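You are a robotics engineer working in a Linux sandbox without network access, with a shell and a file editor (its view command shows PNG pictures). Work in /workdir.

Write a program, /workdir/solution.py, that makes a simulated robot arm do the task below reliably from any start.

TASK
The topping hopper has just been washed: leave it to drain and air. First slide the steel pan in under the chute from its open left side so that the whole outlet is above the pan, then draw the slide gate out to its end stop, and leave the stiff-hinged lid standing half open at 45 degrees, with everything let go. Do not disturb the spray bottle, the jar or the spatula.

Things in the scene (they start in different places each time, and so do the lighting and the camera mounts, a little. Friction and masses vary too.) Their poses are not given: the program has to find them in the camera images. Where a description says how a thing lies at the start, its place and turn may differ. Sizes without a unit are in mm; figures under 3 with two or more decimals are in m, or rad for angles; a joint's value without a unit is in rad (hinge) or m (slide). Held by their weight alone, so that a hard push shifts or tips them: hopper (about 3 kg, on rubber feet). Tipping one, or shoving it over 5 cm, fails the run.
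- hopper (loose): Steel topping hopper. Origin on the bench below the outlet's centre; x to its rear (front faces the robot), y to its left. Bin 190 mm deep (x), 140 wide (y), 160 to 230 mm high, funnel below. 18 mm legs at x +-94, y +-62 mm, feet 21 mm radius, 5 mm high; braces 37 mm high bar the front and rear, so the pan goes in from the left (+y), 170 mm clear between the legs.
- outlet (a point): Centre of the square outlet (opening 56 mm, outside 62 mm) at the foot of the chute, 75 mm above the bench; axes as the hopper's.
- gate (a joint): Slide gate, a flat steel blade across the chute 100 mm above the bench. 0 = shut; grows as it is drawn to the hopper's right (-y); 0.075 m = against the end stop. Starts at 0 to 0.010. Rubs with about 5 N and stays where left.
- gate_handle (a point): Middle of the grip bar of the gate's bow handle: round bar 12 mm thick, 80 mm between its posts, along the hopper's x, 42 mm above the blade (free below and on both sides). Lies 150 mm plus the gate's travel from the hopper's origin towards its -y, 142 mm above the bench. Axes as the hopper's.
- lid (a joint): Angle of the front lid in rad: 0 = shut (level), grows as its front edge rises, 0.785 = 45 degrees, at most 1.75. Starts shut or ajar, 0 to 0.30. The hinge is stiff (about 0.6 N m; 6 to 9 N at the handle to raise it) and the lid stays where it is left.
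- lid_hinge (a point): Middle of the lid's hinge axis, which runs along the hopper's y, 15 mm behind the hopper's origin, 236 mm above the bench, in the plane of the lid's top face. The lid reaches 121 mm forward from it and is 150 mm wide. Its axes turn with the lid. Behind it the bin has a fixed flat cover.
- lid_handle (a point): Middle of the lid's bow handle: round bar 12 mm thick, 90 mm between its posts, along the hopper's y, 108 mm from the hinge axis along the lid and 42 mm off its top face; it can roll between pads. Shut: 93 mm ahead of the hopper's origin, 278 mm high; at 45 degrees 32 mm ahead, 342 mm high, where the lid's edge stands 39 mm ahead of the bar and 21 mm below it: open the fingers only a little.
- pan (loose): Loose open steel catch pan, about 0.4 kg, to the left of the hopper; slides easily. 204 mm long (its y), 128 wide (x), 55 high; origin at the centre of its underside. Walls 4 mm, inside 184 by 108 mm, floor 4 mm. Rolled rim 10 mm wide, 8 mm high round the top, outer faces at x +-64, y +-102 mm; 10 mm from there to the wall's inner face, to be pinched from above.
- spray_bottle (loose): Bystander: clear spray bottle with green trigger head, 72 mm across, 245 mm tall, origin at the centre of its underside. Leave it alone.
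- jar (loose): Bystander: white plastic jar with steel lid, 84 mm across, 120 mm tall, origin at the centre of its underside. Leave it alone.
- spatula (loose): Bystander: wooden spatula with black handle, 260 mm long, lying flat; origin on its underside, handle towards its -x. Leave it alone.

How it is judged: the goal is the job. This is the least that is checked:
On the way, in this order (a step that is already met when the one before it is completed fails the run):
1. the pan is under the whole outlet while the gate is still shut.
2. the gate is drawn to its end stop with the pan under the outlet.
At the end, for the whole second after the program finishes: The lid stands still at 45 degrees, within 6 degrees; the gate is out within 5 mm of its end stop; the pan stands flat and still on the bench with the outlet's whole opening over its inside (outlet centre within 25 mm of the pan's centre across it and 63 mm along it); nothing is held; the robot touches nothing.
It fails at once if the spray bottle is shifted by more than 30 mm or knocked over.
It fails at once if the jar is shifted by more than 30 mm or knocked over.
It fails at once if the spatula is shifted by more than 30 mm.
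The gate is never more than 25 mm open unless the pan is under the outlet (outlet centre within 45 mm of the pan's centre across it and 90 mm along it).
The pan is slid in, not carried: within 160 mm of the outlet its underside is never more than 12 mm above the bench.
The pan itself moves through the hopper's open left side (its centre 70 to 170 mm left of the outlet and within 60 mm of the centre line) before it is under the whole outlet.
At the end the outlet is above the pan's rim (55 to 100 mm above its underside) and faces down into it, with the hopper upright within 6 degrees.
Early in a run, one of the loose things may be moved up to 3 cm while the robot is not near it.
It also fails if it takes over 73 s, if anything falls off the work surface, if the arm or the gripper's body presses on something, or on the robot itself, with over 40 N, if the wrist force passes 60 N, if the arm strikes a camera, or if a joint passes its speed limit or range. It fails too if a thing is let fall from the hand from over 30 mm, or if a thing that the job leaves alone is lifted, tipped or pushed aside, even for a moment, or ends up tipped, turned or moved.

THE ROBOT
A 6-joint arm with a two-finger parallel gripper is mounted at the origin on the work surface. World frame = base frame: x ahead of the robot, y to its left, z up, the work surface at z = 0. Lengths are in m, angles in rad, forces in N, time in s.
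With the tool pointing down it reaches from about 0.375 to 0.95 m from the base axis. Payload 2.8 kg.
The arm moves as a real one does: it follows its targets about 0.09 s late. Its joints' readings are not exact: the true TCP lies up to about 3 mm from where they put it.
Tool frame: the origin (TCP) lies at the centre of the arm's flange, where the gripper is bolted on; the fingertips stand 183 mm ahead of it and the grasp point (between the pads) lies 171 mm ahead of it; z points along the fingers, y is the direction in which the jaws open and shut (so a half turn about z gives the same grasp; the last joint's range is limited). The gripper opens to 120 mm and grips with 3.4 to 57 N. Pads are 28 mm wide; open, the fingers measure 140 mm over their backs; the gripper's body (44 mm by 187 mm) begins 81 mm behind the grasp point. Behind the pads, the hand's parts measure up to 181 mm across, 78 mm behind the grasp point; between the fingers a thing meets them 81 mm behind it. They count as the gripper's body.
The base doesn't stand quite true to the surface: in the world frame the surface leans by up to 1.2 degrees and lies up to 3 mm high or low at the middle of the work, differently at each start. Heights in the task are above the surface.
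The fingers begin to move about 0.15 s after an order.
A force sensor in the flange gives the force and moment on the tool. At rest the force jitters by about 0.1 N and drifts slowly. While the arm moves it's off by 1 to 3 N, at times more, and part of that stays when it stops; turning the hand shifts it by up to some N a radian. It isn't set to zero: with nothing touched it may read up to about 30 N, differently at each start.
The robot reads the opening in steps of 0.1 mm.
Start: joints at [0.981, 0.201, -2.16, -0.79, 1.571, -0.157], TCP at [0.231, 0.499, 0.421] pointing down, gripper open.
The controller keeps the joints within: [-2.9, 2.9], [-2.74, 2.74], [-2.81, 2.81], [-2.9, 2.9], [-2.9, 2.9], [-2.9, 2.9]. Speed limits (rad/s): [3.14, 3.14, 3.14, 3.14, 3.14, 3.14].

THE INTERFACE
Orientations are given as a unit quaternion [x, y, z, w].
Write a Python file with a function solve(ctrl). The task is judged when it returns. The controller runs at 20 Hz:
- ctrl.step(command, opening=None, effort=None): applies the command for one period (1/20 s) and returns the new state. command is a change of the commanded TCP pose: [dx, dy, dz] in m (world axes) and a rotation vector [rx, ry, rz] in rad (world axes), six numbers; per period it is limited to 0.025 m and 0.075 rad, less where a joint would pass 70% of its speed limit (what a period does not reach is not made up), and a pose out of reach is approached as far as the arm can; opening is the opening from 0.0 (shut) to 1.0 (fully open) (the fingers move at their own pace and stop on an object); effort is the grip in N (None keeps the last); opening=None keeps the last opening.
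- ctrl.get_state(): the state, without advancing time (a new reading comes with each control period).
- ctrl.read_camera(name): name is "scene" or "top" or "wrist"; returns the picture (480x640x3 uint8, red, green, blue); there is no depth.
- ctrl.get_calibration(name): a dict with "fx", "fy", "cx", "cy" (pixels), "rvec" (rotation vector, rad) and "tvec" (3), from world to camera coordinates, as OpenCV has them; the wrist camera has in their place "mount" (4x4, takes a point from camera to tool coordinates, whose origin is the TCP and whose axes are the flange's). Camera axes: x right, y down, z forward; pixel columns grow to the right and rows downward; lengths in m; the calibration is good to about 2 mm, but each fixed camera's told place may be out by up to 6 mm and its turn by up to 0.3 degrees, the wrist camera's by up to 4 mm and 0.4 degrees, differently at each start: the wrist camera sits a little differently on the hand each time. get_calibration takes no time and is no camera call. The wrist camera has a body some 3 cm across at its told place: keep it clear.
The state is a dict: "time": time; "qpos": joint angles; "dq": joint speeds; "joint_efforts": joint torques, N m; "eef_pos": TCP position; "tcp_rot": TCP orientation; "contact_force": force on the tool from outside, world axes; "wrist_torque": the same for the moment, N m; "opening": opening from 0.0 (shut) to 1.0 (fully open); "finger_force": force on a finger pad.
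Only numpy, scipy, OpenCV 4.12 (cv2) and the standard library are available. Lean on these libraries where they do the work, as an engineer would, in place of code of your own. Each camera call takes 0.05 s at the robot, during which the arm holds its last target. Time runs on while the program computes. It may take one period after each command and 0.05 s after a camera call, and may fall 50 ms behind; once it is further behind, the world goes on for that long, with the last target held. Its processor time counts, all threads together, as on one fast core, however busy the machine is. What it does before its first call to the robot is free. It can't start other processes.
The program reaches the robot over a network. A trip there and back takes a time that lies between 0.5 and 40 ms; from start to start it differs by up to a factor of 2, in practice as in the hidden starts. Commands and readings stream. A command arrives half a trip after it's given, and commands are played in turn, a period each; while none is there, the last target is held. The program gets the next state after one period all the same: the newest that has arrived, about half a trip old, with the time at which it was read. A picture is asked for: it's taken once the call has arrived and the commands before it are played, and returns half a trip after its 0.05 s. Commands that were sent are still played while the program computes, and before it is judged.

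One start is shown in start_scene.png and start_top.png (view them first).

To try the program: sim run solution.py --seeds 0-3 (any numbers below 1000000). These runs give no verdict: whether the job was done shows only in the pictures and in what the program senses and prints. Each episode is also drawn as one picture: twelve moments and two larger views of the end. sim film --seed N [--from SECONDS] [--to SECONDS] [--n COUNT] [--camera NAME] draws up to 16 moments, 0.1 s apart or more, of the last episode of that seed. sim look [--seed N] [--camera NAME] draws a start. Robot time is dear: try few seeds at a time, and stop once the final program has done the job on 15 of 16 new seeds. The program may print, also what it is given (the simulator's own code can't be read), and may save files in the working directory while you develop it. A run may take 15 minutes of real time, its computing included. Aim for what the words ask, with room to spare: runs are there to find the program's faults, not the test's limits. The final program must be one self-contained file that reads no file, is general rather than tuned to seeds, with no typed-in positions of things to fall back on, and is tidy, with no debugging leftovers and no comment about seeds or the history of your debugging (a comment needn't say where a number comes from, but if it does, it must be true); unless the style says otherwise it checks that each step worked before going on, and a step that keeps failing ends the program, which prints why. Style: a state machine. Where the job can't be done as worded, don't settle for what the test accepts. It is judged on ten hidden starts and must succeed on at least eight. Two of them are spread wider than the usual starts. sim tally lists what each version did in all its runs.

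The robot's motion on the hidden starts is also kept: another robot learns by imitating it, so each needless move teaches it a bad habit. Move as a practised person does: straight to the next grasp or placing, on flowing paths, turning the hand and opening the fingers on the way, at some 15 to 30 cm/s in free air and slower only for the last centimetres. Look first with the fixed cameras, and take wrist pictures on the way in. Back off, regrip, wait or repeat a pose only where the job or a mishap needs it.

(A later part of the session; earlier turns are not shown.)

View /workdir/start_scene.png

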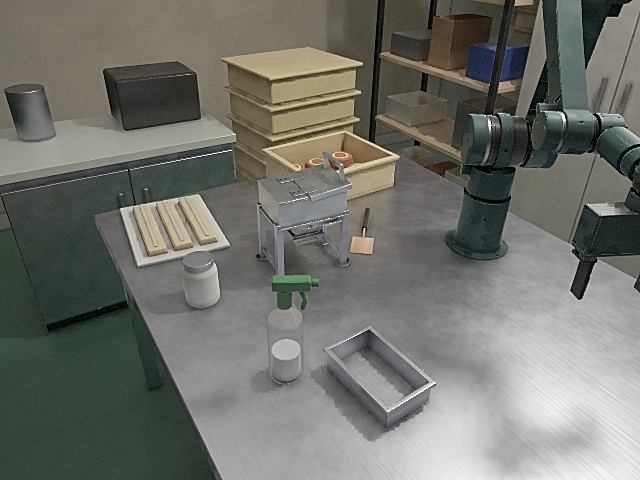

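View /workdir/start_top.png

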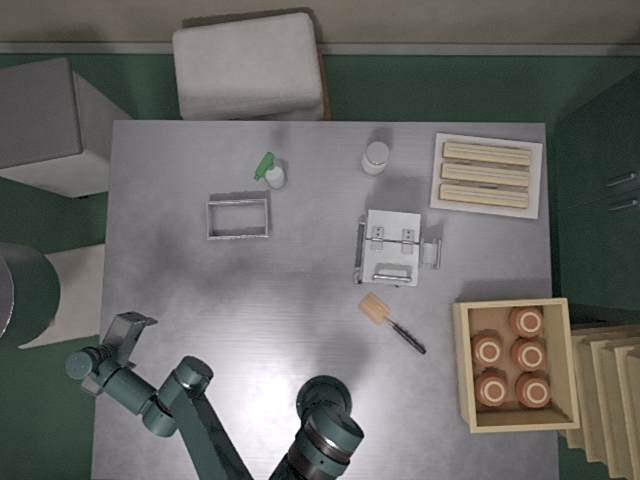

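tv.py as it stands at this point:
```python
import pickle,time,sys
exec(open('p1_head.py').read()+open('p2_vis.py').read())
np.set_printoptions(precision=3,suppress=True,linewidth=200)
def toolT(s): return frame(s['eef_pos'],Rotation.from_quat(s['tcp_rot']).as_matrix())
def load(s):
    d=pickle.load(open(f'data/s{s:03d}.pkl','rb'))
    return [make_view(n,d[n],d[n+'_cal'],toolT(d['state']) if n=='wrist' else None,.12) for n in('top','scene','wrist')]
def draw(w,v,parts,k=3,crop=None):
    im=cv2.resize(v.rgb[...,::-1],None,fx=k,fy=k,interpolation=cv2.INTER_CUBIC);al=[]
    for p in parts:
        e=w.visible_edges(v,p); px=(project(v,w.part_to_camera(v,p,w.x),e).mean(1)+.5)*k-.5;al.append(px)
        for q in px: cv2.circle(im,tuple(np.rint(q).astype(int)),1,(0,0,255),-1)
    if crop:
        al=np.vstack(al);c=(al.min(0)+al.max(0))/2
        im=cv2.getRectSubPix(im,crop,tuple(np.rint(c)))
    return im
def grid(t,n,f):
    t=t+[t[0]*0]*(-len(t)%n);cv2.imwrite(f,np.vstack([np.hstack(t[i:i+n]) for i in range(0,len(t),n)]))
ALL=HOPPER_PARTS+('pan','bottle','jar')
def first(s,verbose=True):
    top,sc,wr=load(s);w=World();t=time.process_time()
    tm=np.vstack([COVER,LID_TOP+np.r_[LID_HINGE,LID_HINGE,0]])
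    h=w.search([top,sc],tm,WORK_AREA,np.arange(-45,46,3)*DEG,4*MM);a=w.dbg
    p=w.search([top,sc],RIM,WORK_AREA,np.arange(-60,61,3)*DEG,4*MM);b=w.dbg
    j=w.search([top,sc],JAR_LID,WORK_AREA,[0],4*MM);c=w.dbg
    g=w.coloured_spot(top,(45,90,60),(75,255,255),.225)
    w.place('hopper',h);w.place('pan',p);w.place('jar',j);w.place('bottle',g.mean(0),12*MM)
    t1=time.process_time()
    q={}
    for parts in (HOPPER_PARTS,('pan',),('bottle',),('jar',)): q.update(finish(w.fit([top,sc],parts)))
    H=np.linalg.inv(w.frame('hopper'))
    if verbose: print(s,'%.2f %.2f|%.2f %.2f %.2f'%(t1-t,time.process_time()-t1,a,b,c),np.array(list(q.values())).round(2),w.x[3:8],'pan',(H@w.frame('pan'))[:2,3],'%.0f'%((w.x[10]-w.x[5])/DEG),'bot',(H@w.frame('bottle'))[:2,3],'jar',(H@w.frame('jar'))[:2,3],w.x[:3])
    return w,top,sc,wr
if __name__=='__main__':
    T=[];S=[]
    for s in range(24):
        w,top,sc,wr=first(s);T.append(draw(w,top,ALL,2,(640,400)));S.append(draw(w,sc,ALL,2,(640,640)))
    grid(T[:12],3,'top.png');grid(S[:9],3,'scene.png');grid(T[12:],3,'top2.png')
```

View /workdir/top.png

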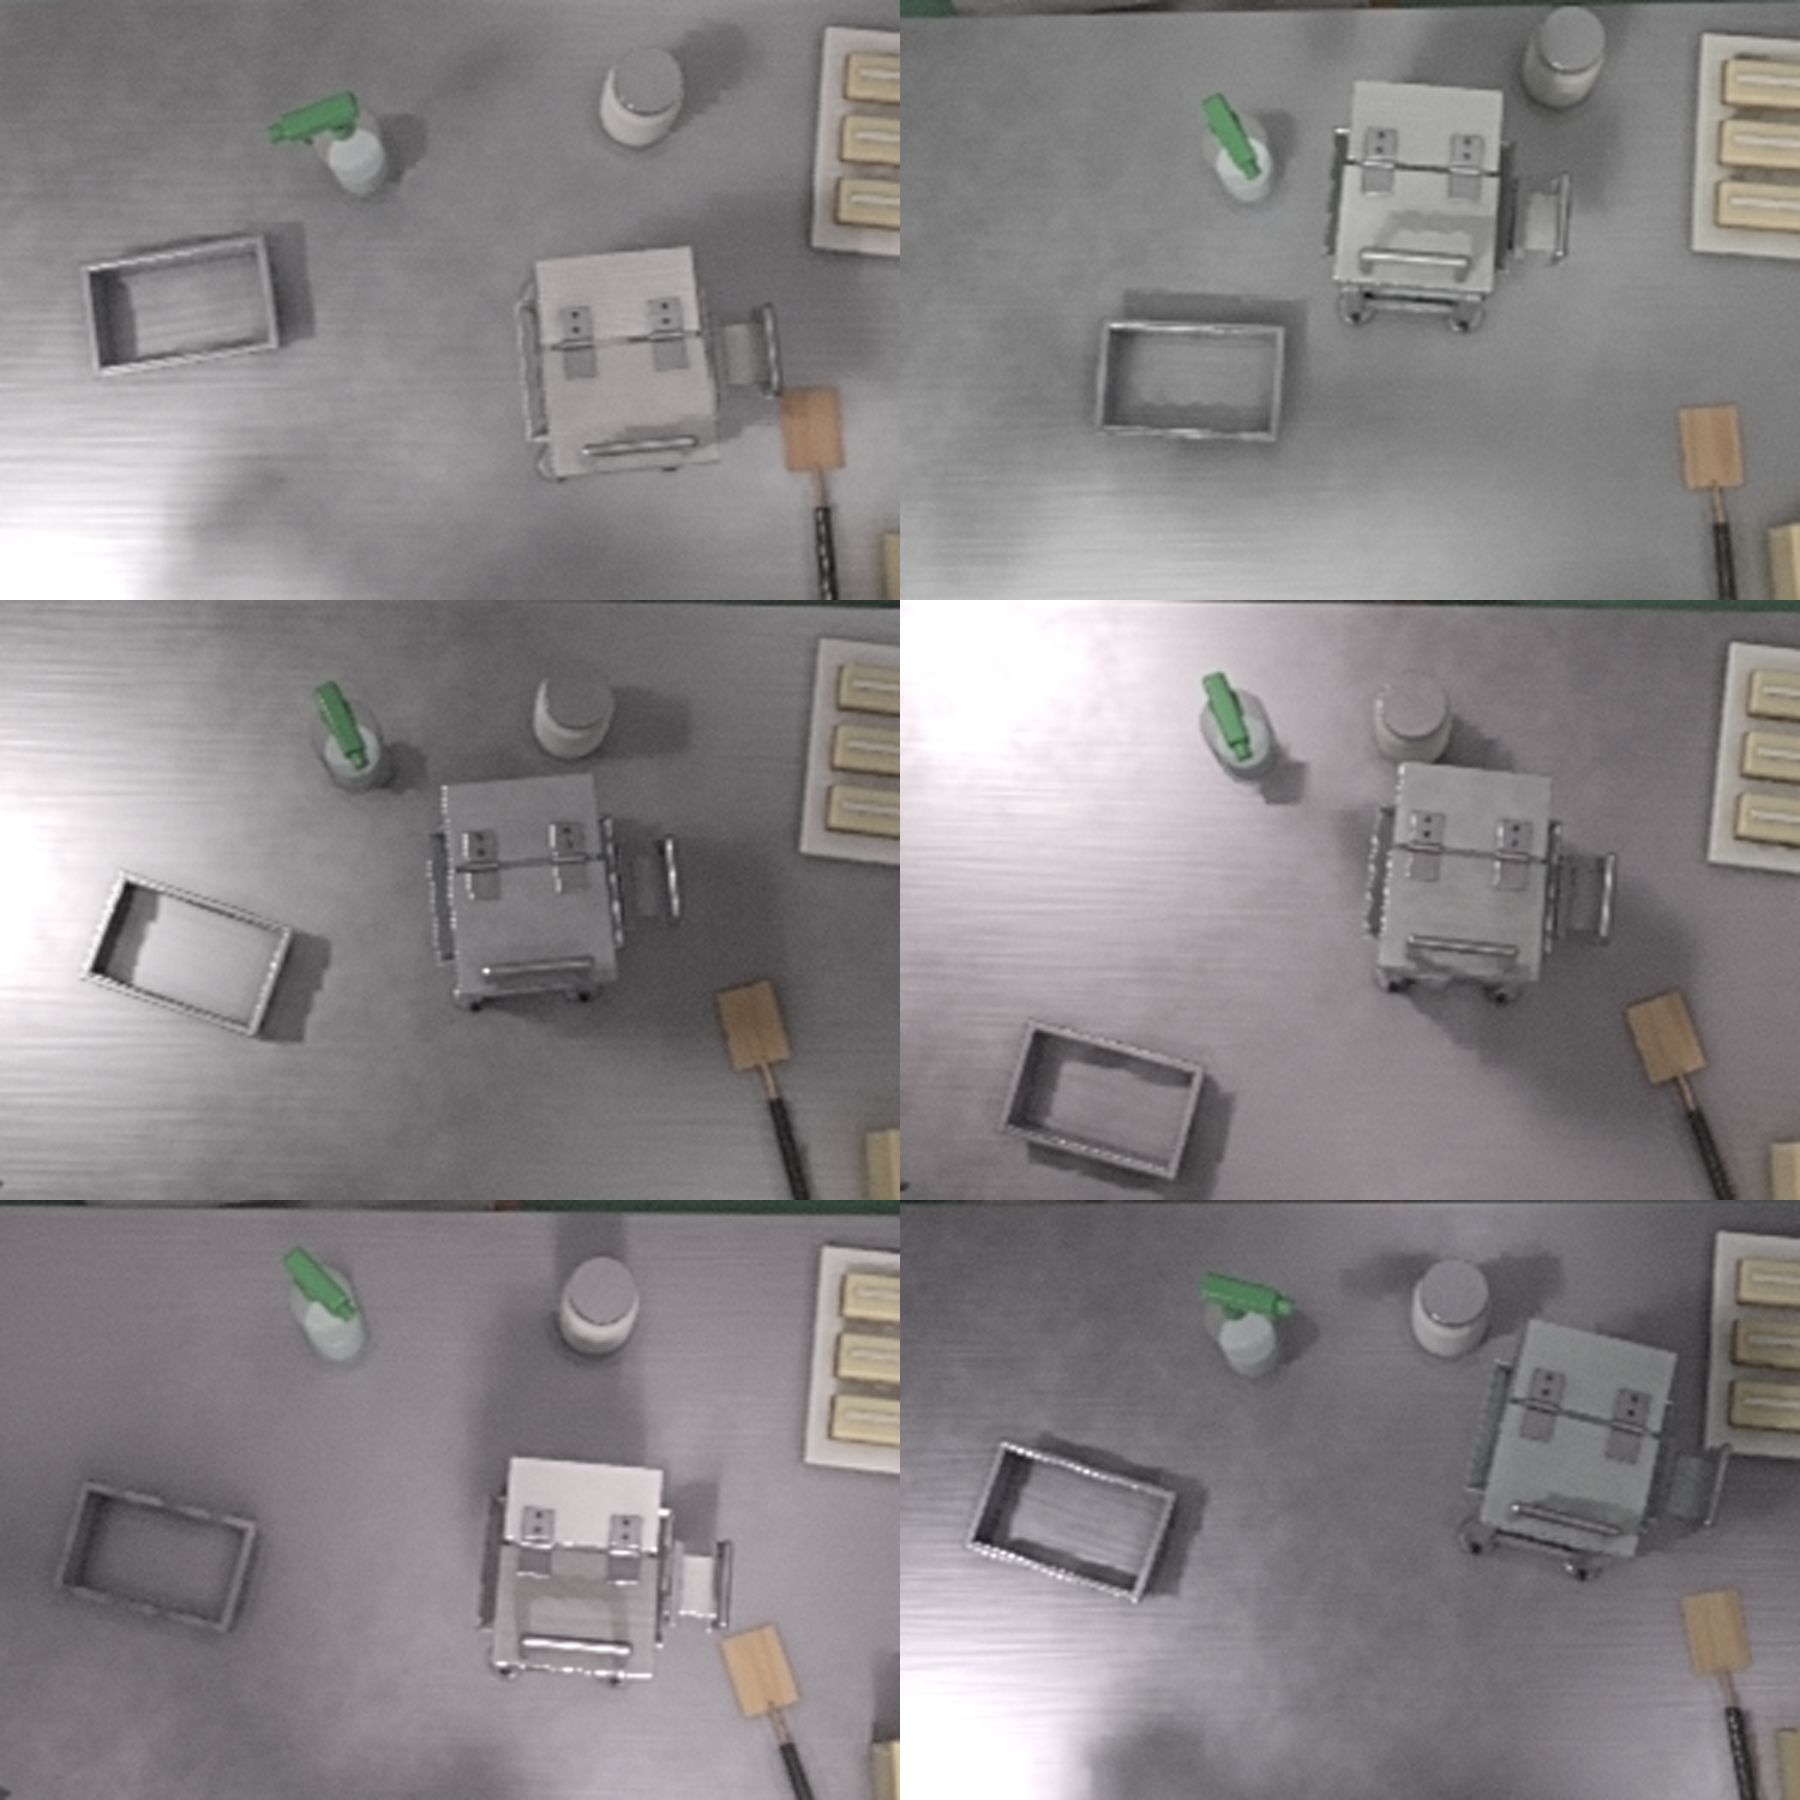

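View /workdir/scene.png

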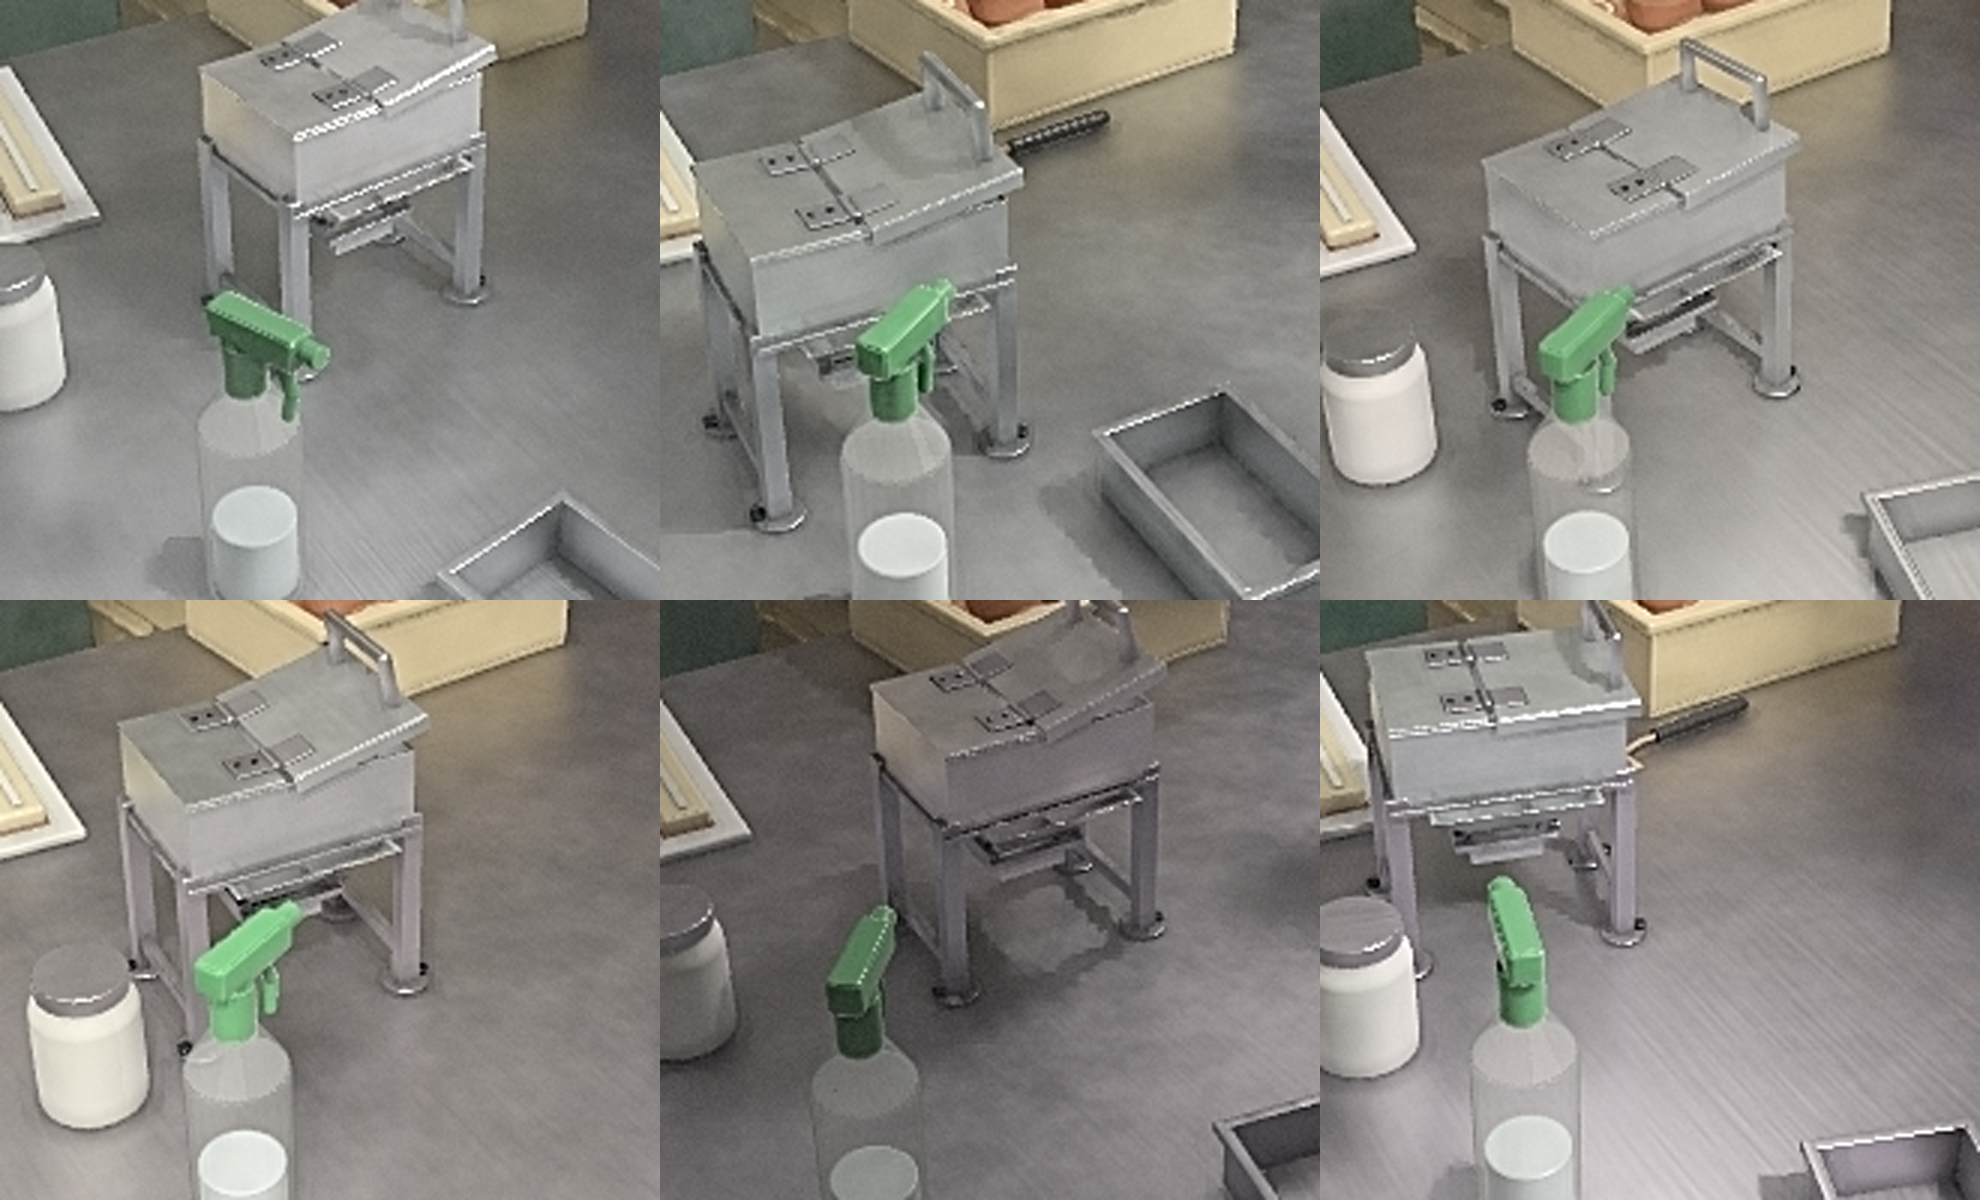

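```bash
cd /workdir; cat > c.py <<'E'
from tv import *
for s in range(0,24,2):
    top=load(s)[0];hsv=cv2.cvtColor(cv2.blur(top.rgb,(3,3)),cv2.COLOR_RGB2HSV)
    r=hsv[135:230,200:330].reshape(-1,3);g=r[(r[:,0]>40)&(r[:,0]<80)&(r[:,1]>55)]
    r=hsv[210:340,345:440].reshape(-1,3);o=r[(r[:,0]>3)&(r[:,0]<19)&(r[:,1]>55)]
    print(s,len(g),np.percentile(g,[10,50,90],axis=0).T.ravel(),'floor',hsv[100,420],hsv[90,360],'sp',len(o),np.percentile(o,[10,50,90],axis=0).T.ravel())
E
python3 c.py
```

```text
0 226 [ 63.  64.  64.  60.  75.  84. 113. 124. 130.] floor [71 60 68] [72 55 70] sp 472 [ 12.   13.   13.   62.1  80.   86.  129.  150.  159.9]
2 141 [ 63.  64.  64.  60.  72.  80.  95. 110. 117.] floor [72 53 62] [73 58 53] sp 513 [ 13.   14.   15.   63.   84.   93.   94.  106.  120.8]
4 184 [ 63.   64.   64.   59.   74.   81.  121.3 130.  137. ] floor [69 58 70] [69 60 68] sp 435 [ 13.  14.  14.  61.  76.  81. 182. 190. 194.]
6 174 [ 63.  64.  64.  58.  70.  77. 112. 121. 123.] floor [72 55 60] [69 54 61] sp 397 [ 12.  13.  14.  60.  70.  72. 161. 168. 171.]
8 244 [ 64.   64.   65.   61.   77.5  88.  104.  117.  128. ] floor [72 64 52] [69 61 54] sp 406 [ 13.  14.  14.  62.  75.  78. 160. 169. 173.]
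10 148 [ 64.   65.   65.   59.   68.   75.  101.7 114.5 118. ] floor [73 60 60] [75 61 59] sp 452 [ 13.  14.  14.  60.  78.  84. 118. 128. 133.]
12 240 [ 64.   65.   65.   62.   79.   85.1 102.  117.5 124. ] floor [74 61 84] [72 61 83] sp 406 [ 14.   14.   14.   62.5  76.   80.  138.  148.  151. ]
14 170 [ 63.  64.  64.  61.  74.  81. 106. 130. 133.] floor [72 44 86] [72 52 84] sp 404 [ 14.  15.  15.  61.  73.  77. 135. 141. 147.]
16 157 [ 64.   64.   65.4  60.6  70.   75.   98.  113.  121. ] floor [73 60 77] [72 56 77] sp 276 [ 15.  16.  16.  62.  71.  76. 153. 161. 169.]
18 198 [ 64.   64.   65.   60.7  78.   86.  121.  136.  143. ] floor [71 64 68] [71 65 67] sp 381 [ 16.  17.  17.  60.  72.  76. 158. 164. 169.]
20 239 [ 65.   66.   67.   61.   79.   87.2 103.  115.  121. ] floor [72 59 56] [74 61 54] sp 247 [ 12.  12.  13.  57.  60.  62. 151. 153. 156.]
22 138 [ 64.  65.  66.  58.  67.  75.  97. 126. 147.] floor [75 58 79] [76 60 81] sp 443 [ 14.   14.   15.   60.2  76.   79.8 104.  110.  119. ]
```

```bash
cd /workdir; sed -i 's/(45,90,60),(75,255,255)/(55,45,70),(68,255,255)/' tv.py; export OPENBLAS_NUM_THREADS=1; python3 tv.py
```

```text
0 0.28 0.18|0.17 0.25 0.20 [0.44 0.48 0.53 0.83 0.73 0.94] [ 0.844 -0.211 -0.118 -0.065  0.004] pan [-0.319  0.531] 16 bot [-0.141  0.366] jar [-0.042  0.051] [-0.001  0.009  0.015]
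1 0.28 0.18|0.18 0.27 0.17 [0.88 0.95 1.   0.95 0.7  0.41] [ 0.682 -0.024 -0.103  0.198  0.003] pan [-0.199  0.233] 2 bot [0.049 0.204] jar [0.034 0.164] [-0.002 -0.006  0.006]
2 0.26 0.20|0.17 0.25 0.18 [0.92 0.92 1.   0.93 0.77 0.54] [ 0.581 -0.023  0.112  0.098  0.006] pan [-0.023  0.37 ] -24 bot [0.189 0.178] jar [0.166 0.137] [-0.001  0.002  0.01 ]
3 0.21 0.13|0.20 0.19 0.17 [0.89 0.96 1.   0.85 0.46 0.57] [ 0.599 -0.064 -0.081  0.199  0.002] pan [-0.266  0.366] -9 bot [0.299 0.619] jar [0.129 0.223] [-0.001  0.012  0.003]
4 0.26 0.19|0.20 0.29 0.24 [0.94 0.96 1.   0.96 0.84 0.9 ] [ 0.505 -0.077 -0.072  0.285  0.001] pan [-0.019  0.458] -9 bot [0.268 0.299] jar [ 0.306 -0.009] [ 0.    -0.001 -0.001]
5 0.28 0.18|0.24 0.31 0.31 [0.92 0.97 0.86 0.81 0.97 0.95] [ 0.627 -0.174 -0.252  0.018  0.001] pan [-0.186  0.496] -4 bot [0.051 0.366] jar [0.14  0.151] [-0.001 -0.002 -0.002]
6 0.28 0.18|0.20 0.26 0.26 [0.91 0.94 1.   0.94 0.61 0.92] [ 0.538 -0.013  0.073  0.187  0.004] pan [0.031 0.319] -11 bot [0.264 0.198] jar [0.274 0.08 ] [ 0.    -0.007  0.   ]
7 0.24 0.18|0.22 0.30 0.16 [0.92 0.94 0.95 0.9  0.89 0.8 ] [ 0.568 -0.046 -0.314  0.232  0.004] pan [-0.217  0.397] 31 bot [0.08  0.248] jar [0.235 0.003] [-0.001  0.003 -0.003]
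8 0.27 0.17|0.32 0.30 0.30 [0.95 0.99 0.91 0.95 0.9  0.89] [ 0.593 -0.102 -0.291  0.052  0.002] pan [-0.181  0.365] 11 bot [0.067 0.336] jar [0.226 0.027] [-0.001  0.003 -0.003]
9 0.22 0.16|0.19 0.20 0.21 [0.91 0.88 1.   0.97 0.79 0.93] [ 0.579 -0.032 -0.017  0.008  0.004] pan [0.004 0.355] 18 bot [0.193 0.235] jar [0.277 0.049] [-0.001 -0.008 -0.004]
10 0.22 0.17|0.21 0.26 0.27 [0.93 0.93 0.77 0.93 0.69 0.88] [ 0.633 -0.201 -0.443  0.16   0.002] pan [-0.362  0.367] 39 bot [-0.028  0.429] jar [0.044 0.223] [-0.001 -0.007  0.006]
11 0.24 0.16|0.17 0.28 0.14 [0.91 0.9  1.   0.96 0.94 0.44] [ 0.649 -0.157 -0.625  0.347  0.   ] pan [-0.504  0.294] 21 bot [-0.115  0.382] jar [-0.119  0.347] [-0.002  0.008 -0.006]
12 0.28 0.14|0.22 0.29 0.22 [0.93 0.9  1.   0.96 0.87 0.86] [0.605 0.005 0.174 0.273 0.003] pan [0.029 0.238] -25 bot [0.179 0.169] jar [ 0.162 -0.127] [-0.     0.011 -0.01 ]
13 0.22 0.18|0.16 0.27 0.16 [0.44 0.29 0.85 0.8  0.92 0.64] [ 0.854 -0.179 -0.094  0.029  0.005] pan [-0.397  0.562] -14 bot [-0.124  0.402] jar [-0.138  0.361] [-0.001  0.006 -0.001]
14 0.26 0.15|0.19 0.26 0.23 [0.92 0.91 0.97 0.94 0.79 0.91] [ 0.51  -0.058  0.344  0.126  0.004] pan [0.189 0.213] -11 bot [0.308 0.13 ] jar [ 0.192 -0.14 ] [-0.001  0.001 -0.006]
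15 0.28 0.19|0.19 0.28 0.24 [0.91 0.94 1.   0.97 0.95 0.82] [ 0.515 -0.085 -0.525  0.117  0.001] pan [-0.12   0.259] 24 bot [0.045 0.365] jar [0.177 0.156] [-0.001  0.002  0.009]
16 0.27 0.19|0.25 0.26 0.24 [0.94 0.98 0.95 0.96 0.97 0.92] [ 0.577 -0.187 -0.035  0.039  0.006] pan [0.001 0.425] 16 bot [0.171 0.383] jar [0.208 0.203] [-0.001  0.008  0.003]
17 0.28 0.17|0.18 0.31 0.17 [0.91 0.97 0.95 0.88 0.88 0.51] [ 0.582 -0.185 -0.014  0.191  0.002] pan [-0.117  0.388] 5 bot [0.101 0.367] jar [0.174 0.041] [0.    0.001 0.005]
18 0.29 0.18|0.21 0.24 0.26 [0.88 0.98 1.   0.91 0.85 0.94] [ 0.554 -0.086  0.09   0.146  0.004] pan [0.008 0.387] -2 bot [0.198 0.314] jar [ 0.227 -0.073] [-0.001  0.011  0.005]
19 0.28 0.19|0.28 0.25 0.29 [0.97 0.99 1.   0.92 0.9  0.92] [ 0.596 -0.028 -0.46   0.11   0.001] pan [-0.291  0.336] 28 bot [0.011 0.285] jar [0.206 0.043] [-0.001  0.006 -0.   ]
20 0.29 0.20|0.22 0.31 0.22 [0.95 0.98 0.94 0.94 0.93 0.88] [ 0.56  -0.048  0.264  0.2    0.003] pan [0.007 0.417] 4 bot [0.263 0.183] jar [ 0.204 -0.096] [ 0.001  0.008 -0.004]
Traceback (most recent call last):
  File "/workdir/tv.py", line 37, in <module>
    w,top,sc,wr=first(s);T.append(draw(w,top,ALL,2,(640,400)));S.append(draw(w,sc,ALL,2,(640,640)))
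                ~~~~~^^^
  File "/workdir/tv.py", line 27, in first
    w.place('hopper',h);w.place('pan',p);w.place('jar',j);w.place('bottle',g.mean(0),12*MM)
                                                                           ^^^^^^
AttributeError: 'NoneType' object has no attribute 'mean'
```

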